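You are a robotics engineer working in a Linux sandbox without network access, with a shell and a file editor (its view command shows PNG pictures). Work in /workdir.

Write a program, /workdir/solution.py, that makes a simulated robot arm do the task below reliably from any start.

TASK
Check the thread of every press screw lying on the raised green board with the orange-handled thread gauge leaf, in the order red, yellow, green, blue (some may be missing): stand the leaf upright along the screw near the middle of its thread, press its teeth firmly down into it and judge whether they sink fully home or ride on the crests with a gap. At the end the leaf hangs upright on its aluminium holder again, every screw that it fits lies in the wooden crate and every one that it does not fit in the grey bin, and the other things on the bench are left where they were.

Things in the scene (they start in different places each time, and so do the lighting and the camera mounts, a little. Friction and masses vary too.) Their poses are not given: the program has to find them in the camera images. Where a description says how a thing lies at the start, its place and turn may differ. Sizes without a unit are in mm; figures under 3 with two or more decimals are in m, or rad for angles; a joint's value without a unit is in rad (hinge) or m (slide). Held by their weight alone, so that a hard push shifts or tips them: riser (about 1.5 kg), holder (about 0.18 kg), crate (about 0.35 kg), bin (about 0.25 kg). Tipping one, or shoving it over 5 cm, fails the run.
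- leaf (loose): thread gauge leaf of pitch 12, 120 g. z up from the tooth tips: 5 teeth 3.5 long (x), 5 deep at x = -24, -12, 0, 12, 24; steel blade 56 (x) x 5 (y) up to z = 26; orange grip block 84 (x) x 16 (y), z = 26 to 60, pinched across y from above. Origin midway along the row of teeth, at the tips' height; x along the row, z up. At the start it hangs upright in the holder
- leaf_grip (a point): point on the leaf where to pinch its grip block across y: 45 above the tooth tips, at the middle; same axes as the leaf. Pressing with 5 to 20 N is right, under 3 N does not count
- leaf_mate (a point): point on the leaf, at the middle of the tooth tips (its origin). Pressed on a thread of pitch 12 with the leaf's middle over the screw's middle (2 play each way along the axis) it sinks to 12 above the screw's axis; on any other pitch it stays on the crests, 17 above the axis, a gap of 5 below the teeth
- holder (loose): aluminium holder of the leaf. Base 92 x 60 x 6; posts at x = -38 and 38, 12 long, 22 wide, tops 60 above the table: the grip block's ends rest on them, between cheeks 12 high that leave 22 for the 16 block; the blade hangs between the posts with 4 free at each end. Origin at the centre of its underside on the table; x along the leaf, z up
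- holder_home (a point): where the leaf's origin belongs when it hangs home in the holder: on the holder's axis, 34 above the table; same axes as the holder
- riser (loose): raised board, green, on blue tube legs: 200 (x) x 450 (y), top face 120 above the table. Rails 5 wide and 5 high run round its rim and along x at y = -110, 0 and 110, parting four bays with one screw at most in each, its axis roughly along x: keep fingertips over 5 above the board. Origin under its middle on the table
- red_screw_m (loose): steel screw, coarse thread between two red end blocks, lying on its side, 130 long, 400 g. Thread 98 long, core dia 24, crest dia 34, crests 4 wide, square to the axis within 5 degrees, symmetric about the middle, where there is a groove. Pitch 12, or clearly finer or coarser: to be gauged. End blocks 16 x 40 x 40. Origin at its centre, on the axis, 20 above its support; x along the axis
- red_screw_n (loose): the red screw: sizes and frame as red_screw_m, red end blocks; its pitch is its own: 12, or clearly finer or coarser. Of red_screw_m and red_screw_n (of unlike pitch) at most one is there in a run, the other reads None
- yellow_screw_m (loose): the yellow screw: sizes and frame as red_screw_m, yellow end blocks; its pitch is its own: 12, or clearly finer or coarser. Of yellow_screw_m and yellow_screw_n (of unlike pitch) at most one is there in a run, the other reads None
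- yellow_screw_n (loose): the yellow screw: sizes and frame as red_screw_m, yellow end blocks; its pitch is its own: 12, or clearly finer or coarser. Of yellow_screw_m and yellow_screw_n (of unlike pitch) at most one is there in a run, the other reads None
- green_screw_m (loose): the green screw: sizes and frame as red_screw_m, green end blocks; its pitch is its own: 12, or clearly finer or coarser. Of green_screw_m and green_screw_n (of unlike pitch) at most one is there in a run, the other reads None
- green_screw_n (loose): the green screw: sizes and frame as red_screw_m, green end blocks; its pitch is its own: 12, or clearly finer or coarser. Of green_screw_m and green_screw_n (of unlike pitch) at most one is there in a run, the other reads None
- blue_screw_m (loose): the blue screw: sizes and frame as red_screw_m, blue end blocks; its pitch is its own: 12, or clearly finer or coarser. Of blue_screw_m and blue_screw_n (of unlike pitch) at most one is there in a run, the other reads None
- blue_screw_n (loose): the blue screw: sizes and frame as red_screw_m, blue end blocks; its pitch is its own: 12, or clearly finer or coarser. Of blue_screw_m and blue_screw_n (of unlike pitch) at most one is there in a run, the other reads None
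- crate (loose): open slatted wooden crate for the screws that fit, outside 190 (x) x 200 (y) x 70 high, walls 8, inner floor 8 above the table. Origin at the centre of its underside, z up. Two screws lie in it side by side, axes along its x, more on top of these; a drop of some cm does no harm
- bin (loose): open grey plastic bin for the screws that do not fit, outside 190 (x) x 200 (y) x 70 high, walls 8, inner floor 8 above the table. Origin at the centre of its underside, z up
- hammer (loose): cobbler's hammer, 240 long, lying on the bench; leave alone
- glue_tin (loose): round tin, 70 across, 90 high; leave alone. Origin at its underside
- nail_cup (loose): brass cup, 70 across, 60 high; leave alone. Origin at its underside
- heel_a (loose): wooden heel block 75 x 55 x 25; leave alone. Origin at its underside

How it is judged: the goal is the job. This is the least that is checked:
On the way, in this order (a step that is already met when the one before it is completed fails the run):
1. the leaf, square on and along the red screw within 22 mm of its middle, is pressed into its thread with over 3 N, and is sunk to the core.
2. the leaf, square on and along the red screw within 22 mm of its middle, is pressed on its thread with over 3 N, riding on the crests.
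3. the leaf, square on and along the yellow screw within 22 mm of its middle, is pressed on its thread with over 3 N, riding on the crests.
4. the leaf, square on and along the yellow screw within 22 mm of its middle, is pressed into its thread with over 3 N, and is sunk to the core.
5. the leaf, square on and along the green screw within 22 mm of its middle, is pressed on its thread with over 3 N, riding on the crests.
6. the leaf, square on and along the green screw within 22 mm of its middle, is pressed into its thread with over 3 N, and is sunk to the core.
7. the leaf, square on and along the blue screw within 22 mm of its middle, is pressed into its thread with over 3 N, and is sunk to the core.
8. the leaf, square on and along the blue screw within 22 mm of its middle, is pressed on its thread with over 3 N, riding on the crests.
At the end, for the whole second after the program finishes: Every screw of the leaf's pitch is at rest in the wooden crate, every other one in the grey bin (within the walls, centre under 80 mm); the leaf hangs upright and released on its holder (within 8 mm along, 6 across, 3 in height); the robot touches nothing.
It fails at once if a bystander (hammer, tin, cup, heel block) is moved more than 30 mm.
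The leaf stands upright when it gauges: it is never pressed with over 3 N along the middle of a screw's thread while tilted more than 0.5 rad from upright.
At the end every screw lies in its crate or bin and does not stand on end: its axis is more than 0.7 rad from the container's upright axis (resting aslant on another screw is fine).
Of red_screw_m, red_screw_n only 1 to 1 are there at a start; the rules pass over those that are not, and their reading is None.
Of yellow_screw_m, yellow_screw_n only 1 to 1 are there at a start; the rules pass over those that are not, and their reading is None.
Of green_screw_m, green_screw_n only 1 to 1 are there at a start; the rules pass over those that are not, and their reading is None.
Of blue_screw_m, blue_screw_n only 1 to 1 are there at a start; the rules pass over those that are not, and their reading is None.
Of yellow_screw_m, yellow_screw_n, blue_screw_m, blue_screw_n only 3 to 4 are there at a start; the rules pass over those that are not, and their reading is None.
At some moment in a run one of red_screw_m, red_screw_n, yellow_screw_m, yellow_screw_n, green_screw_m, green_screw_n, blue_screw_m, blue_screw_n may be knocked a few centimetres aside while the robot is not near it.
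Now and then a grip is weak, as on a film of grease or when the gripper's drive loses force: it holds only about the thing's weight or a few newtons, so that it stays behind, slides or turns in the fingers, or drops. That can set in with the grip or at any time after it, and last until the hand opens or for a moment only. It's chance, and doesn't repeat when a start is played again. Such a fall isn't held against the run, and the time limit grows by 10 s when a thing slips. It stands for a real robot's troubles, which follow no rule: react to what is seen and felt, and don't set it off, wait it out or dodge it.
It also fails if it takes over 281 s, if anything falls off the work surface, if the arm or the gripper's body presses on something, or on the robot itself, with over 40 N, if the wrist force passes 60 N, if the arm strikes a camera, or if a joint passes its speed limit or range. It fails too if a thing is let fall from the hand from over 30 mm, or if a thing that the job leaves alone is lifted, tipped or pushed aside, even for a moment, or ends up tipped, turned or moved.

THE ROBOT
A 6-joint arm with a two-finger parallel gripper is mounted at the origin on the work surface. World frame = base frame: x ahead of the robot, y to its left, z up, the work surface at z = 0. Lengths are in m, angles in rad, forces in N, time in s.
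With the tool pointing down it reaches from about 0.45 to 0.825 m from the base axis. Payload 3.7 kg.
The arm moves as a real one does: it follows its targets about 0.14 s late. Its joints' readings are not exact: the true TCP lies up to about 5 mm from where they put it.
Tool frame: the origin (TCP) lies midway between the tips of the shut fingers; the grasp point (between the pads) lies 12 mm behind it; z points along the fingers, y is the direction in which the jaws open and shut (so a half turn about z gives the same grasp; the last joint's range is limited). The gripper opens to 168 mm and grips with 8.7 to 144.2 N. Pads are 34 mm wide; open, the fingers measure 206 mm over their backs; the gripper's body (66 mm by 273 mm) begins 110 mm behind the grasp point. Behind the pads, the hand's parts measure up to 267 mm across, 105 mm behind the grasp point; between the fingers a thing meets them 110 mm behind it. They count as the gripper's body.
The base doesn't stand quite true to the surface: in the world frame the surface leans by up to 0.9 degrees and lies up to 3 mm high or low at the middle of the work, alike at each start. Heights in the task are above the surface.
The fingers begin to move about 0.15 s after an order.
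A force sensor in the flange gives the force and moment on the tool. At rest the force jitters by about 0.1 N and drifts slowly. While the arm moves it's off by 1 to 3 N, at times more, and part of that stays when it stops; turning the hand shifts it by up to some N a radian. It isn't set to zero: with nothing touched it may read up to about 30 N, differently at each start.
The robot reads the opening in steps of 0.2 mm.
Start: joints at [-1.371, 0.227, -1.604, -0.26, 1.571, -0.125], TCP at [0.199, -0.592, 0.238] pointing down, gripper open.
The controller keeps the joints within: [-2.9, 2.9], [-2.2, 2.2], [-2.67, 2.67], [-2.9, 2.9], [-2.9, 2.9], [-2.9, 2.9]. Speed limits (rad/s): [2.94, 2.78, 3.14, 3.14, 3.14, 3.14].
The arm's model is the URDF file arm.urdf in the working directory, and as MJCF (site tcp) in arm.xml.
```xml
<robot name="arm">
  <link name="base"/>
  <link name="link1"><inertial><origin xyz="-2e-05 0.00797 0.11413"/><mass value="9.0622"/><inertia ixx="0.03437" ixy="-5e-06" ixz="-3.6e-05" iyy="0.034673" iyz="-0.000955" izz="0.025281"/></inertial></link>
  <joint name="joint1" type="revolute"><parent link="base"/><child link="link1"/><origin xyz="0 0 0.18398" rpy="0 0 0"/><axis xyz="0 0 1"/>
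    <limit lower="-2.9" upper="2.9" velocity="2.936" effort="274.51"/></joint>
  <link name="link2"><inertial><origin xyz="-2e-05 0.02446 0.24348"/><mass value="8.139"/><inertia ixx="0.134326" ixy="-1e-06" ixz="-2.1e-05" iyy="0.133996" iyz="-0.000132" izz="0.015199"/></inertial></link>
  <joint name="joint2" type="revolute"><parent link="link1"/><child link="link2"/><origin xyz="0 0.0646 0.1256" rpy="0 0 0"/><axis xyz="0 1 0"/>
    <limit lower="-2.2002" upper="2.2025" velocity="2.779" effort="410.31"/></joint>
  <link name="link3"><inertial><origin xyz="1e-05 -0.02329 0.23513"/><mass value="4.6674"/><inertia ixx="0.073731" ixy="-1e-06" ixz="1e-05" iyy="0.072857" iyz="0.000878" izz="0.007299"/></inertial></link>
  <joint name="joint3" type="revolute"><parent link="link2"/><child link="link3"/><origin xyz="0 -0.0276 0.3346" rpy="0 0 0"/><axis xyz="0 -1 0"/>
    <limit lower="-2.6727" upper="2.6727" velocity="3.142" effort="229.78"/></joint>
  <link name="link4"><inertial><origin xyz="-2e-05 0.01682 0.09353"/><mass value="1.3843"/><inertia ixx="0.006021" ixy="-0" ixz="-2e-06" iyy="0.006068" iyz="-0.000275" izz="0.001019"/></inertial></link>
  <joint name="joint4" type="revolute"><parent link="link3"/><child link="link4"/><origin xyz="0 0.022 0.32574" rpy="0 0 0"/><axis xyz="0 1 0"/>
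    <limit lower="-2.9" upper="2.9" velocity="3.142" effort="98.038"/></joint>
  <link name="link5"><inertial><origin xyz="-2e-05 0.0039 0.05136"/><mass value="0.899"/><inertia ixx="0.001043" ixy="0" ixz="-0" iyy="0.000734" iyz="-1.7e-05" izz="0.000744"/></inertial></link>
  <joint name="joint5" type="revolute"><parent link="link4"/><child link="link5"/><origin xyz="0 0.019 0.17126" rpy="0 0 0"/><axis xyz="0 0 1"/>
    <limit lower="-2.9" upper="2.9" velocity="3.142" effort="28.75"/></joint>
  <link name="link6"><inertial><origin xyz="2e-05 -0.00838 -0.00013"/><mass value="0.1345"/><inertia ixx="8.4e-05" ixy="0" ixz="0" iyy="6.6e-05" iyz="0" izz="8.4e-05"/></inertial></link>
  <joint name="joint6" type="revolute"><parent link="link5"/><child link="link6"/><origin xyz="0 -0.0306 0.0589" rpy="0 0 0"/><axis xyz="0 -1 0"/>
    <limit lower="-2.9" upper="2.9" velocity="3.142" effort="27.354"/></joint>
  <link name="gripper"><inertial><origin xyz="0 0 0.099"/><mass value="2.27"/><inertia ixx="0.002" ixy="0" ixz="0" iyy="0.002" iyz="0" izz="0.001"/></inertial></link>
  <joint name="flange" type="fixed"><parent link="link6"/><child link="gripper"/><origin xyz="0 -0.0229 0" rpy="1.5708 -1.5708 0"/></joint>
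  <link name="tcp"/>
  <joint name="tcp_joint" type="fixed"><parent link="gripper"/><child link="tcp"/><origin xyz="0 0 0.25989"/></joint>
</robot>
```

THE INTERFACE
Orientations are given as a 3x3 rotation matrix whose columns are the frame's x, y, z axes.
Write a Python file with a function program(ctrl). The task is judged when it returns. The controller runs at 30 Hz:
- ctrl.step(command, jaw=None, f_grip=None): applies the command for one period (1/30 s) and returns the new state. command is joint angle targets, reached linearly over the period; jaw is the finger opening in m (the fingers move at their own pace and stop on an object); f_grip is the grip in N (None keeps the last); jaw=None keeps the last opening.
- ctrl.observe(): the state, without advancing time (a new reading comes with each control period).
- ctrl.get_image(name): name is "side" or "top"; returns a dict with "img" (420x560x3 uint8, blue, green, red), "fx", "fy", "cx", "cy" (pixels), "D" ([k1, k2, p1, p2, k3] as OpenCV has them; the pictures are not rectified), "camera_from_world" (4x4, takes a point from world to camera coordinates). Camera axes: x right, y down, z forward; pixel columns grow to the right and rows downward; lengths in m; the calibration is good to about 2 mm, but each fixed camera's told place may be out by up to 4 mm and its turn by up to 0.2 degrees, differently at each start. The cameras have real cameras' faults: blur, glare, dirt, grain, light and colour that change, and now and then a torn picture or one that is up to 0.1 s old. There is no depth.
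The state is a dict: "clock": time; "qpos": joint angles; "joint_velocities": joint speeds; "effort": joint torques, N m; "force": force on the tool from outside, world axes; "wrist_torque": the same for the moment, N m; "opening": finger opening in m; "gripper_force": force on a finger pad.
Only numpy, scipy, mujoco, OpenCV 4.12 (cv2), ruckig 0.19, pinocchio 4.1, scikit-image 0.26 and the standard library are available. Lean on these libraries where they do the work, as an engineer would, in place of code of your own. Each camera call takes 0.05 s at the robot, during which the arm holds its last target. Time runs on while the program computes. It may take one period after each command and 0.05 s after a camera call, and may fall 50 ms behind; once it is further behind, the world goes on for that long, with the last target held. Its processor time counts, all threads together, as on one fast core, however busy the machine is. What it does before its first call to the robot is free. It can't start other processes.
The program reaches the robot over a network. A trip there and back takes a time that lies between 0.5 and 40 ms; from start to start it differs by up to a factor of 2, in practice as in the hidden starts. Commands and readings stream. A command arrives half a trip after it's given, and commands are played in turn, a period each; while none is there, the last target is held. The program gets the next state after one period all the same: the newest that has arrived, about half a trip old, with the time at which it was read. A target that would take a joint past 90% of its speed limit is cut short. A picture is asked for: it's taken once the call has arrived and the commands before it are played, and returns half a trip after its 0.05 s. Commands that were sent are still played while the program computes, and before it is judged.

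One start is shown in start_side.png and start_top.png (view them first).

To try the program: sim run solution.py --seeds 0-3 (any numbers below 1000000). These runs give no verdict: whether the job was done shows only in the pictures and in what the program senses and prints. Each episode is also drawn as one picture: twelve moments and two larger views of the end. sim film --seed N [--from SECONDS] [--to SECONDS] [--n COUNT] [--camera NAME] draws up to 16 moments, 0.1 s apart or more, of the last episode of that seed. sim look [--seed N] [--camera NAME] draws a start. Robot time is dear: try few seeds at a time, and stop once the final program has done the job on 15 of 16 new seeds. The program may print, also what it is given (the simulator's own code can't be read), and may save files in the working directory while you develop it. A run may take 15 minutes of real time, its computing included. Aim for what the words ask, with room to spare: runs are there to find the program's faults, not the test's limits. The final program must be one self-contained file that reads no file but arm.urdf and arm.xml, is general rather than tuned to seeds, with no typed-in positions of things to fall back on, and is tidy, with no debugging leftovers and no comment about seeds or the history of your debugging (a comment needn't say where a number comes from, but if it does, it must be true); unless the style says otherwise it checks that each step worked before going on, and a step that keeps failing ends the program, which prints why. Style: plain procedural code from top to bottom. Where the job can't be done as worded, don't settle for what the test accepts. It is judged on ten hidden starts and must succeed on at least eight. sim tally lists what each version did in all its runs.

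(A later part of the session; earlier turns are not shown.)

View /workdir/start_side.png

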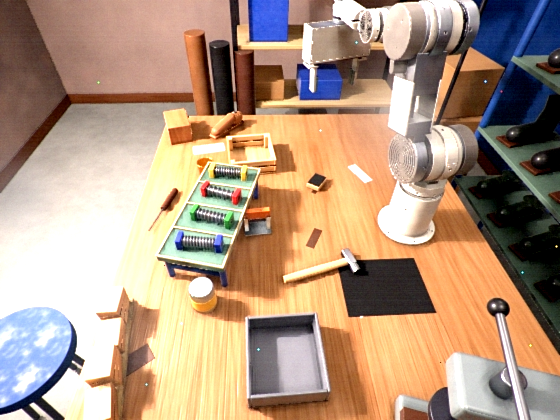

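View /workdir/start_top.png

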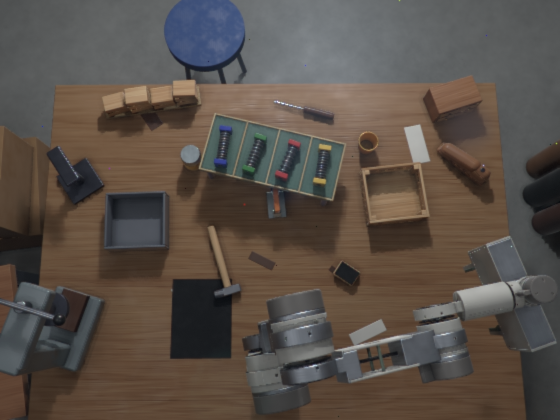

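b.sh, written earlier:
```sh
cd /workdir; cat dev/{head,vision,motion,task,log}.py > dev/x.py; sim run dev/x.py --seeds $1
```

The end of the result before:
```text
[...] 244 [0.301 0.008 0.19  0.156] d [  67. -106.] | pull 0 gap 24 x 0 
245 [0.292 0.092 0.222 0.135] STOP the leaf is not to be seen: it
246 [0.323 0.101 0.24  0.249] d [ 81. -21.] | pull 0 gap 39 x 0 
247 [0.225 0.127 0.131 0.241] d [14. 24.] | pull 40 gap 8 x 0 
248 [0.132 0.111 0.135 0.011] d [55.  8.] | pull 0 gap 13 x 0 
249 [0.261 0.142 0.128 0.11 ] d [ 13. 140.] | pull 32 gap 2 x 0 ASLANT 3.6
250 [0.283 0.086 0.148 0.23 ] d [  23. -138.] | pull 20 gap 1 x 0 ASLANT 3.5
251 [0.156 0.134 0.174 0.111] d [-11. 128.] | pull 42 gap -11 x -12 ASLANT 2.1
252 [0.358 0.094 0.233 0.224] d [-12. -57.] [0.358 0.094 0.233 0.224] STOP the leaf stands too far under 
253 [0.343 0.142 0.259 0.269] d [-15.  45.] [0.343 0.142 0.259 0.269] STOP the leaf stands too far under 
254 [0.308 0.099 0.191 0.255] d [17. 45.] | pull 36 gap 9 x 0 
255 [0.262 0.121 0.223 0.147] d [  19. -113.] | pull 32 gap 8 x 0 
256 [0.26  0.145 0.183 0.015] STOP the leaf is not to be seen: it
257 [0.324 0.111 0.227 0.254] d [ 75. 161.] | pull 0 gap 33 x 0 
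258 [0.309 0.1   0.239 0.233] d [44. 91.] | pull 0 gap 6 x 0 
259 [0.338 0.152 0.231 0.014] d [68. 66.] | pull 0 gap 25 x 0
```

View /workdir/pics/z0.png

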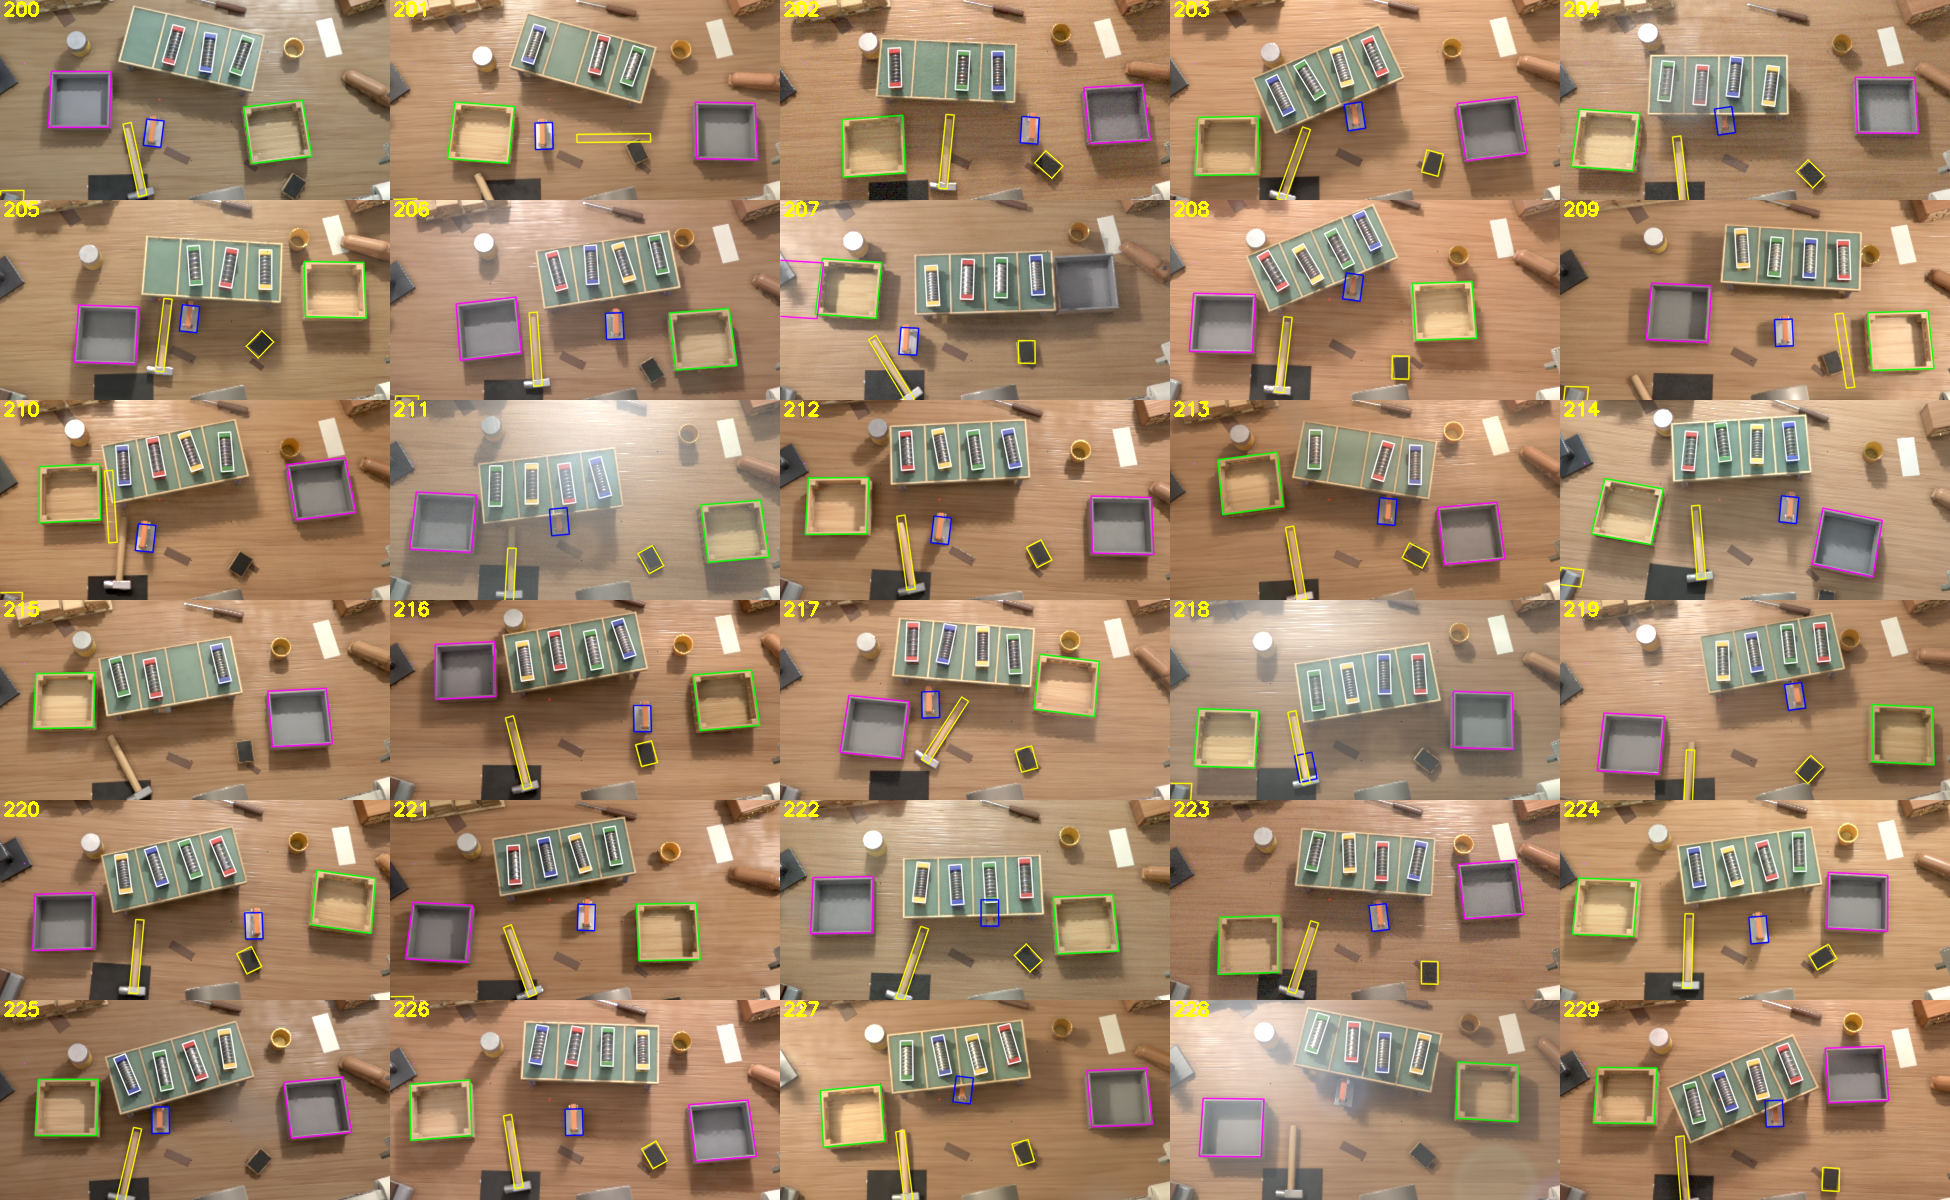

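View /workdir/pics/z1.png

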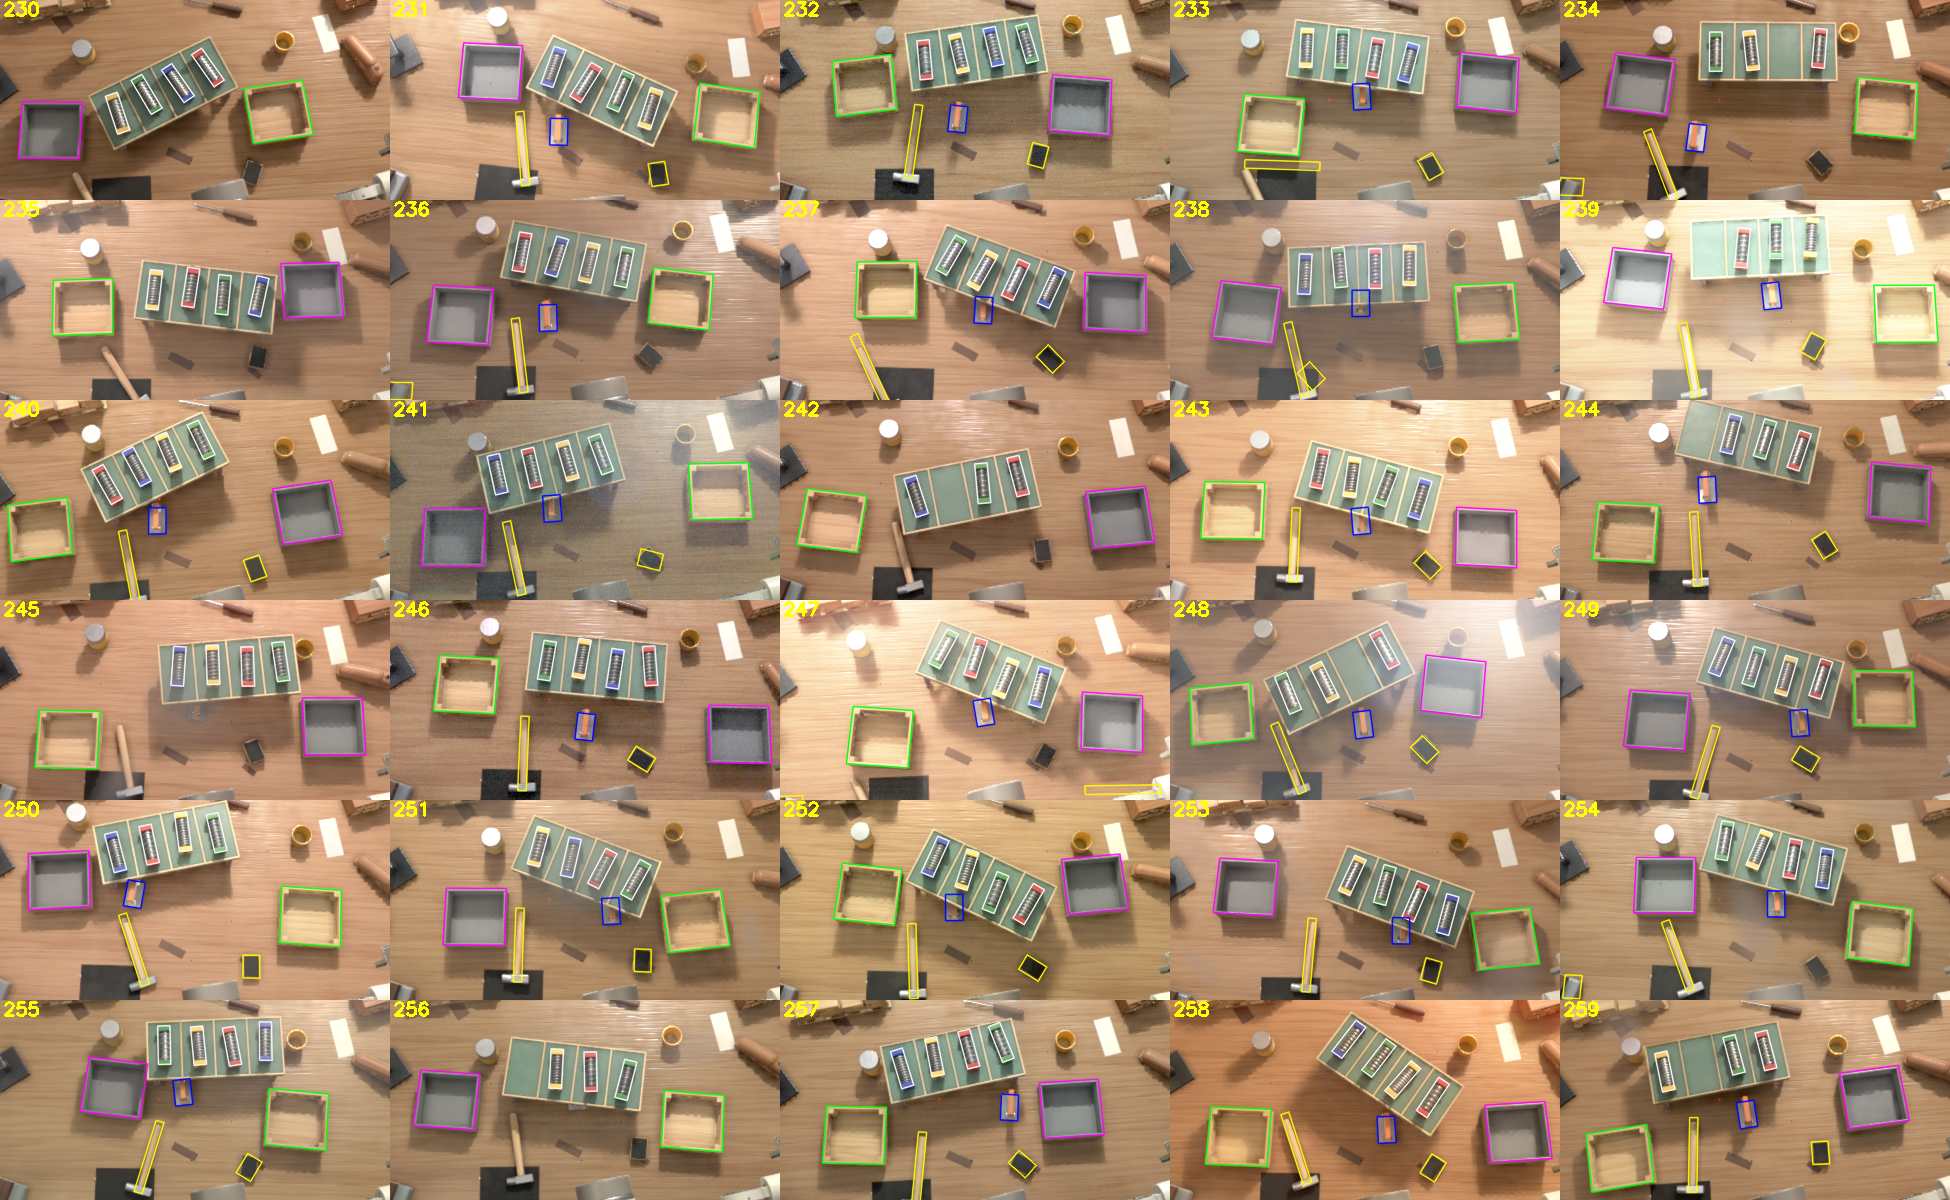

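```bash
cd /workdir; wc -l dev/*.py; cat dev/head.py dev/vision.py
```

```bash
cd /workdir; cat dev/motion.py; cat dev/tp.py dev/b.sh dev/log.py dev/v0.py
```

```bash
cd /workdir; head -c 29000 dev/task.py
```

```bash
cd /workdir; tail -c +29001 dev/task.py; sim tally | tail -60
```

```text
    19 dev/an.py
     9 dev/cap.py
     8 dev/diff.py
    32 dev/e1.py
     9 dev/e2.py
     7 dev/e3.py
    19 dev/fault.py
    18 dev/fl.py
    32 dev/head.py
    37 dev/log.py
   134 dev/motion.py
    17 dev/pitch.py
     8 dev/pl.py
   662 dev/task.py
    23 dev/tp.py
    28 dev/tv.py
    16 dev/tv2.py
    49 dev/v0.py
    21 dev/v1.py
   302 dev/vision.py
  1097 dev/x.py
  1180 dev/y.py
   947 dev/y2.py
  4674 total
from types import SimpleNamespace

import cv2
import mujoco
import numpy as np
from scipy import ndimage, optimize
from scipy.spatial.transform import Rotation

DT = 1 / 30
COLOURS = ("red", "yellow", "green", "blue")
BOARD_TOP = 0.120
BOARD_UNDERSIDE = 0.100
LEAF_TOP = 0.094
WALL_TOP = 0.070
CELL = 0.004
GRID = np.dstack(np.meshgrid(np.arange(0.2, 0.94, CELL), np.arange(-0.7, 0.7, CELL), indexing="ij"))
RADIUS = np.linalg.norm(GRID, axis=2)
BOARD = (0.100, 0.225)
CONTAINER = (0.095, 0.100)
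HOLDER = (0.046, 0.030)
NEAREST = 0.396
LEGS = [(x, y) for x in (-0.08, 0.08) for y in (-0.2, 0.2)]
TRAVEL = 0.24
UP = np.array([0.0, 0.0, 1.0])
SCREW = (0.065, 0.020)
FLOOR = 0.008
LEAF_HOME = 0.034
LEAF_PIVOT = np.array([0.038, 0.0, 0.060])
ASIDE_LEFT, ASIDE_RIGHT = 0.85, -0.95
OVER_RAILS = 0.134
HIGHEST_REST = 0.056

# ---------------------------------------------------------------- vision
# A pose on the bench is (x, y, yaw). Poses found here are as the top camera sees them.

def turn(yaw):
    return np.array([[np.cos(yaw), -np.sin(yaw)], [np.sin(yaw), np.cos(yaw)]])


def placed(pose, points):
    """Points (2D or 3D) given in a thing's frame, in the world."""
    points = np.array(points, float)
    points[..., :2] = points[..., :2] @ turn(pose[2]).T + pose[:2]
    return points


def relative(pose, points):
    """World points (2D) in a thing's frame."""
    return (np.asarray(points) - pose[:2]) @ turn(pose[2])


def along(yaw):
    return np.array([np.cos(yaw), np.sin(yaw), 0.0])


def moved(pose, x, y=0.0, yaw=0.0):
    """A pose given in a thing's frame, in the world."""
    return np.array([*placed(pose, (x, y)), pose[2] + yaw])


def travelled(pose, other):
    return np.linalg.norm(pose[:2] - other[:2])


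def wrap(angle, period=np.pi):
    return (angle + period / 2) % period - period / 2


def box(x0, x1, y0, y1, z0, z1):
    return np.array([(x, y, z) for x in (x0, x1) for y in (y0, y1) for z in (z0, z1)])


def raised(points, z):
    """2D points put at height z."""
    return np.concatenate([points, np.full((*np.shape(points)[:-1], 1), z)], axis=-1)


def outline(half_x, half_y, x=0.0, y=0.0):
    """Points round a rectangle about (x, y)."""
    t, one = np.linspace(-1, 1, 41), np.ones(41)
    return np.column_stack([np.r_[t, t, one, -one], np.r_[one, -one, t, t]]) * (half_x, half_y) + (x, y)


def distance_to(pose, half, points):
    """How far 2D points lie outside a rectangle; negative inside it."""
    over = np.abs(relative(pose, points)) - half
    return np.linalg.norm(np.maximum(over, 0), axis=-1) + np.minimum(over.max(axis=-1), 0)


def take_view(ctrl, count=5):
    """The median of several pictures, which drops torn ones and most of the grain."""
    shots = [ctrl.get_image("top") for _ in range(count)]
    return dict(shots[-1], img=np.median([s["img"] for s in shots], axis=0).astype(np.float32))


def project(view, points):
    pose = view["camera_from_world"]
    p = points @ pose[:3, :3].T + pose[:3, 3]
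    x, y = p[..., 0] / p[..., 2], p[..., 1] / p[..., 2]
    k1, k2, p1, p2, k3 = view["D"]
    r2 = x * x + y * y
    radial = 1 + r2 * (k1 + r2 * (k2 + r2 * k3))
    u = x * radial + 2 * p1 * x * y + p2 * (r2 + 2 * x * x)
    v = y * radial + p1 * (r2 + 2 * y * y) + 2 * p2 * x * y
    return np.stack([view["fx"] * u + view["cx"], view["fy"] * v + view["cy"]], axis=-1)


def sample(view, image, points):
    uv = project(view, points)
    return ndimage.map_coordinates(image, [uv[..., 1], uv[..., 0]], order=1, mode="nearest")


def plan_view(view, image, z):
    """The image laid out on the bench grid as it would be at height z."""
    uv = project(view, raised(GRID, z)).astype(np.float32)
    return cv2.remap(image.astype(np.float32), uv[..., 0], uv[..., 1], cv2.INTER_LINEAR,
                     borderMode=cv2.BORDER_REPLICATE)


def patch(yaw, half_x, half_y, x=0.0, y=0.0):
    """A filter kernel on the bench grid: a rectangle about (x, y) in a frame turned by yaw."""
    n = int((np.hypot(abs(x) + half_x, abs(y) + half_y)) / CELL) + 1
    cells = np.dstack(np.mgrid[-n:n + 1, -n:n + 1]) * CELL @ turn(yaw) - (x, y)
    return np.clip(((half_x, half_y) - np.abs(cells)) / CELL + 0.5, 0, 1).prod(axis=2).astype(np.float32)


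def mean_over(plan, *rectangle):
    kernel = patch(*rectangle)
    return cv2.filter2D(plan, -1, kernel / kernel.sum())


def best_match(score_at, yaws, allowed=True):
    """The pose on the grid with the highest score, and that score."""
    scores = np.array([np.where(allowed, score_at(yaw), -np.inf) for yaw in yaws])
    k, i, j = np.unravel_index(scores.argmax(), scores.shape)
    return np.array([*GRID[i, j], yaws[k]]), scores[k, i, j]


def polish(cost, pose):
    simplex = np.vstack([pose, pose + np.diag([0.003, 0.003, 0.03])])
    return optimize.minimize(cost, pose, method="Nelder-Mead",
                             options=dict(initial_simplex=simplex, xatol=2e-4, fatol=np.inf, maxfev=150)).x


def window(view, pose, extent, margin=3):
    """The pixel window round a thing: its slices and its corner."""
    uv = project(view, placed(pose, extent))
    low = np.maximum(uv.min(axis=0).astype(int) - margin, 0)
    high = uv.max(axis=0).astype(int) + margin + 1
    return (slice(low[1], high[1]), slice(low[0], high[0])), low


def cover(view, pose, solids, corner, shape):
    """The share of each pixel of a window that the convex solids cover."""
    fine = np.zeros((shape[0] * 4, shape[1] * 4), np.uint8)
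    for solid in solids:
        uv = (project(view, placed(pose, solid)) - corner + 0.5) * 4 - 0.5
        cv2.fillConvexPoly(fine, cv2.convexHull(np.round(uv * 16).astype(np.int32)), 255, cv2.LINE_AA, 4)
    return cv2.resize(fine, shape[::-1], interpolation=cv2.INTER_AREA).astype(np.float32) / 255


def fit_solids(view, image, pose, layers, extent, seen=None):
    """Polish a pose by drawing the thing's layers, lowest first, each in its best-fitting colour."""
    area, corner = window(view, pose, extent)
    target = image[area]
    shape = target.shape[:2]
    keep = np.ones(shape, bool) if seen is None else seen[area]
    rows, columns = np.nonzero(keep)

    def misfit(p):
        shares, free = [], np.ones(shape, np.float32)
        for solids in layers[::-1]:
            share = cover(view, p, solids, corner, shape)
            shares.append(cv2.GaussianBlur(share * free, (0, 0), 0.7)[keep])
            free = free * (1 - share)
        basis = np.column_stack(shares + [np.ones(len(rows)), rows, columns])
        colours = np.linalg.lstsq(basis, target[keep], rcond=None)[0]
        return np.square(basis @ colours - target[keep]).sum()

    return polish(misfit, polish(misfit, pose))


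def chroma(view):
    """Two colour measures that shadows leave alone: red over green, and green over blue."""
    blue, green, red = cv2.split(view["img"])
    return np.dstack([red - green, green - blue]) / (blue + green + red + 30)[..., None]


def ridges(channel):
    """Thin bright lines stand out in this."""
    level = np.log(channel + 10)
    return cv2.GaussianBlur(level, (0, 0), 0.7) - cv2.GaussianBlur(level, (0, 0), 2.5)


def clear_of_board(view, riser):
    """The pixels that the board and its legs do not hide."""
    board = box(-0.101, 0.101, -0.226, 0.226, BOARD_UNDERSIDE, BOARD_TOP + 0.005)
    legs = [box(x - 0.014, x + 0.014, y - 0.014, y + 0.014, 0, BOARD_UNDERSIDE) for x, y in LEGS]
    return cover(view, riser, [board] + legs, (0, 0), view["img"].shape[:2]) < 0.05


def find_riser(view):
    greenness = np.clip(plan_view(view, -chroma(view)[..., 0], BOARD_TOP), -0.03, 0.03)
    pose, _ = best_match(lambda yaw: mean_over(greenness, yaw, 0.095, 0.22)
                             - 0.8 * mean_over(greenness, yaw, 0.11, 0.235), np.arange(-0.8, 0.8, 0.04))
    return fit_riser(view, pose)


def fit_riser(view, pose):
    """Polish the board's pose on its bright rails."""
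    rails = [(x, y) for x in (-0.0975, 0.0975) for y in np.linspace(-0.22, 0.22, 80)]
    rails += [(x, y) for y in (-0.2225, -0.11, 0, 0.11, 0.2225) for x in np.linspace(-0.095, 0.095, 40)]
    rails = raised(rails, BOARD_TOP + 0.004)
    lines = ridges(view["img"][..., 2])
    for image in (cv2.GaussianBlur(lines, (0, 0), 1.0), lines):
        pose = polish(lambda p: -sample(view, image, placed(p, rails)).mean(), pose)
    if sample(view, lines, placed(pose, rails)).mean() < 0.02:
        raise Stop("cannot find the green board")
    return pose


def paint(view, colour):
    """How strongly each pixel shows the paint of a screw's end blocks."""
    a, b = cv2.split(chroma(view))
    return {"red": a - 1.5 * np.abs(b), "yellow": b + np.minimum(a, 0), "green": b - a - np.abs(a + b) / 2, "blue": -b}[colour]


def find_screw(view, colour, support, allowed, yaws=np.arange(-np.pi / 2, np.pi / 2, 0.1)):
    """The pose (or None) of the screw of that colour lying at height `support`, and how clearly it shows."""
    image = paint(view, colour)
    rows, columns = (slice(max(i.min() - 25, 0), i.max() + 26) for i in np.nonzero(allowed))
    without_rails = ndimage.grey_opening(image, size=(4, 4))
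    part = np.ascontiguousarray(plan_view(view, without_rails, support + 0.032)[rows, columns])

    def score_at(yaw):
        ends = [mean_over(part, yaw, 0.008, 0.018, x)
                - np.maximum(mean_over(part, yaw, 0.008, 0.018, x - 0.024), mean_over(part, yaw, 0.008, 0.018, x + 0.024))
                for x in (-0.057, 0.057)]
        score = np.zeros(GRID.shape[:2])
        score[rows, columns] = np.minimum(*ends) + 0.1 * np.minimum(ends[0] + ends[1], 4 * np.minimum(*ends))
        return score

    pose, score = best_match(score_at, yaws, allowed)
    if score < 0.025:
        return None, score
    near, far = (box(x, x + 0.016, -0.02, 0.02, support, support + 0.04) for x in (-0.065, 0.049))
    around = np.linspace(0, 2 * np.pi, 12, endpoint=False)
    thread = [(x, 0.016 * np.cos(t), support + 0.02 + 0.016 * np.sin(t)) for x in (-0.049, 0.049) for t in around]
    extent = box(-0.065, 0.065, -0.02, 0.02, support, support + 0.04)
    return fit_solids(view, chroma(view), pose, [[far], [thread], [near]], extent), score


def find_containers(view, riser):
    """The poses of the crate and the bin, found by their rims and told apart by colour."""
    lines = np.clip(ridges(view["img"].mean(axis=2)), -0.08, 0.08) * clear_of_board(view, riser)
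    plan = plan_view(view, lines, WALL_TOP)
    walls = [(0.003, 0.09, x, 0) for x in (-0.091, 0.091)] + [(0.085, 0.003, 0, y) for y in (-0.096, 0.096)]
    yaws = np.arange(-0.6, 0.61, 0.04)
    sides = {yaw: np.array([mean_over(plan, yaw, *wall) for wall in walls]) for yaw in yaws}
    rim = raised(outline(0.091, 0.096), WALL_TOP)
    allowed = (RADIUS < 0.85) & (distance_to(riser, BOARD, GRID) > 0.03)
    found = []
    for _ in range(2):
        pose, score = best_match(lambda yaw: sides[yaw].mean(axis=0) + sides[yaw].min(axis=0) / 2, yaws, allowed)
        if score < 0.025:
            raise Stop("cannot find both the crate and the bin")
        pose = polish(lambda p: -sample(view, lines, placed(p, rim)).mean(), pose)
        allowed &= distance_to(pose, CONTAINER, GRID) > 0.08
        floor = placed(pose, rim * (0.6, 0.6, 0.1))
        found.append((np.median(sample(view, chroma(view).sum(axis=2), floor)), pose))
    grey, wooden = sorted(found, key=lambda f: f[0])
    return wooden[1], grey[1]


def find_holder(view, riser, allowed):
    """The pose of the holder with the leaf on it, or None if too little of them shows."""
    seen = clear_of_board(view, riser)
    warmth = chroma(view).sum(axis=2)
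    filled = np.where(seen, warmth, np.median(sample(view, warmth, raised(GRID[allowed], 0))))
    bench = cv2.medianBlur(np.uint8(np.clip(filled * 500, 0, 255)), 61) / 500
    tint = warmth / np.maximum(bench, 0.02)
    grey = plan_view(view, np.clip((0.6 - tint) * 4, -1, 1) * seen, 0.006)
    orange = plan_view(view, np.clip((tint - 1.1) * 5, -1, 1) * seen, 0.09)

    def score_at(yaw):
        parts = [mean_over(grey, yaw, 0.044, 0.007, 0, y) for y in (-0.022, 0.022)]
        parts.append(mean_over(orange, yaw, 0.04, 0.006))
        beyond = [mean_over(np.maximum(grey, 0), yaw, 0.044, 0.007, 0, y) for y in (-0.042, 0.042)]
        return (np.mean(parts, axis=0) + np.min(parts, axis=0)) / 2 - np.min(beyond, axis=0)

    pose, score = best_match(score_at, np.arange(-0.6, 0.61, 0.1), allowed)
    return fit_holder(view, riser, pose) if score > 0.12 else None


def fit_holder(view, riser, pose, with_leaf=True):
    base = box(-0.046, 0.046, -0.03, 0.03, 0, 0.006)
    posts = [box(x, x + 0.012, -0.014, 0.014, 0, 0.072) for x in (-0.044, 0.032)]
    grip = box(-0.042, 0.042, -0.008, 0.008, 0.06, LEAF_TOP)
    extent = box(-0.046, 0.046, -0.03, 0.03, 0, LEAF_TOP)
    return fit_solids(view, chroma(view), pose, [[base] + posts] + [[grip]] * with_leaf, extent,
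                      clear_of_board(view, riser))


def find_patch(view, image, z, half_x, half_y, allowed):
    """The pose of the rectangle at height z that stands out most from the bench all round."""
    plan = plan_view(view, image, z)
    around = [(half_x, 0.005, 0, side * (half_y + 0.02)) for side in (-1, 1)]
    around += [(0.005, half_y, side * (half_x + 0.02), 0) for side in (-1, 1)]
    return best_match(lambda yaw: mean_over(plan, yaw, half_x, half_y)
                      - np.max([mean_over(plan, yaw, *side) for side in around], axis=0),
                      np.arange(0, np.pi, 0.26), allowed)[0]


def find_hammer(view, allowed):
    """The pose of the hammer's handle, a long bar brighter than the bench on both its sides."""
    plan = plan_view(view, np.log(view["img"][..., 1] + 10), 0.02)
    warmth = plan_view(view, chroma(view).sum(axis=2), 0.02)
    wooden = warmth > 0.5 * np.median(warmth[allowed])

    def score_at(yaw):
        middle, left, right = (mean_over(plan, yaw, 0.008, 0.006, 0, y) for y in (0, 0.024, -0.024))
        return mean_over(np.clip(middle - np.maximum(left, right), -0.1, 0.15 * wooden), yaw, 0.1, 0.003)

    return best_match(score_at, np.arange(0, np.pi, 0.07), allowed)[0]


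def find_bystanders(view, riser, allowed):
    """The likeliest hammer and heel block before the board, each as a pose and half sizes."""
    allowed = allowed & (plan_view(view, clear_of_board(view, riser), 0.02) > 0.5) & (RADIUS < 0.65)
    allowed &= relative(riser, GRID)[..., 0] < -0.05
    heel = find_patch(view, -chroma(view).sum(axis=2), 0.025, 0.028, 0.018, allowed)
    return [(find_hammer(view, allowed), (0.125, 0.014)), (heel, (0.038, 0.028))]
```

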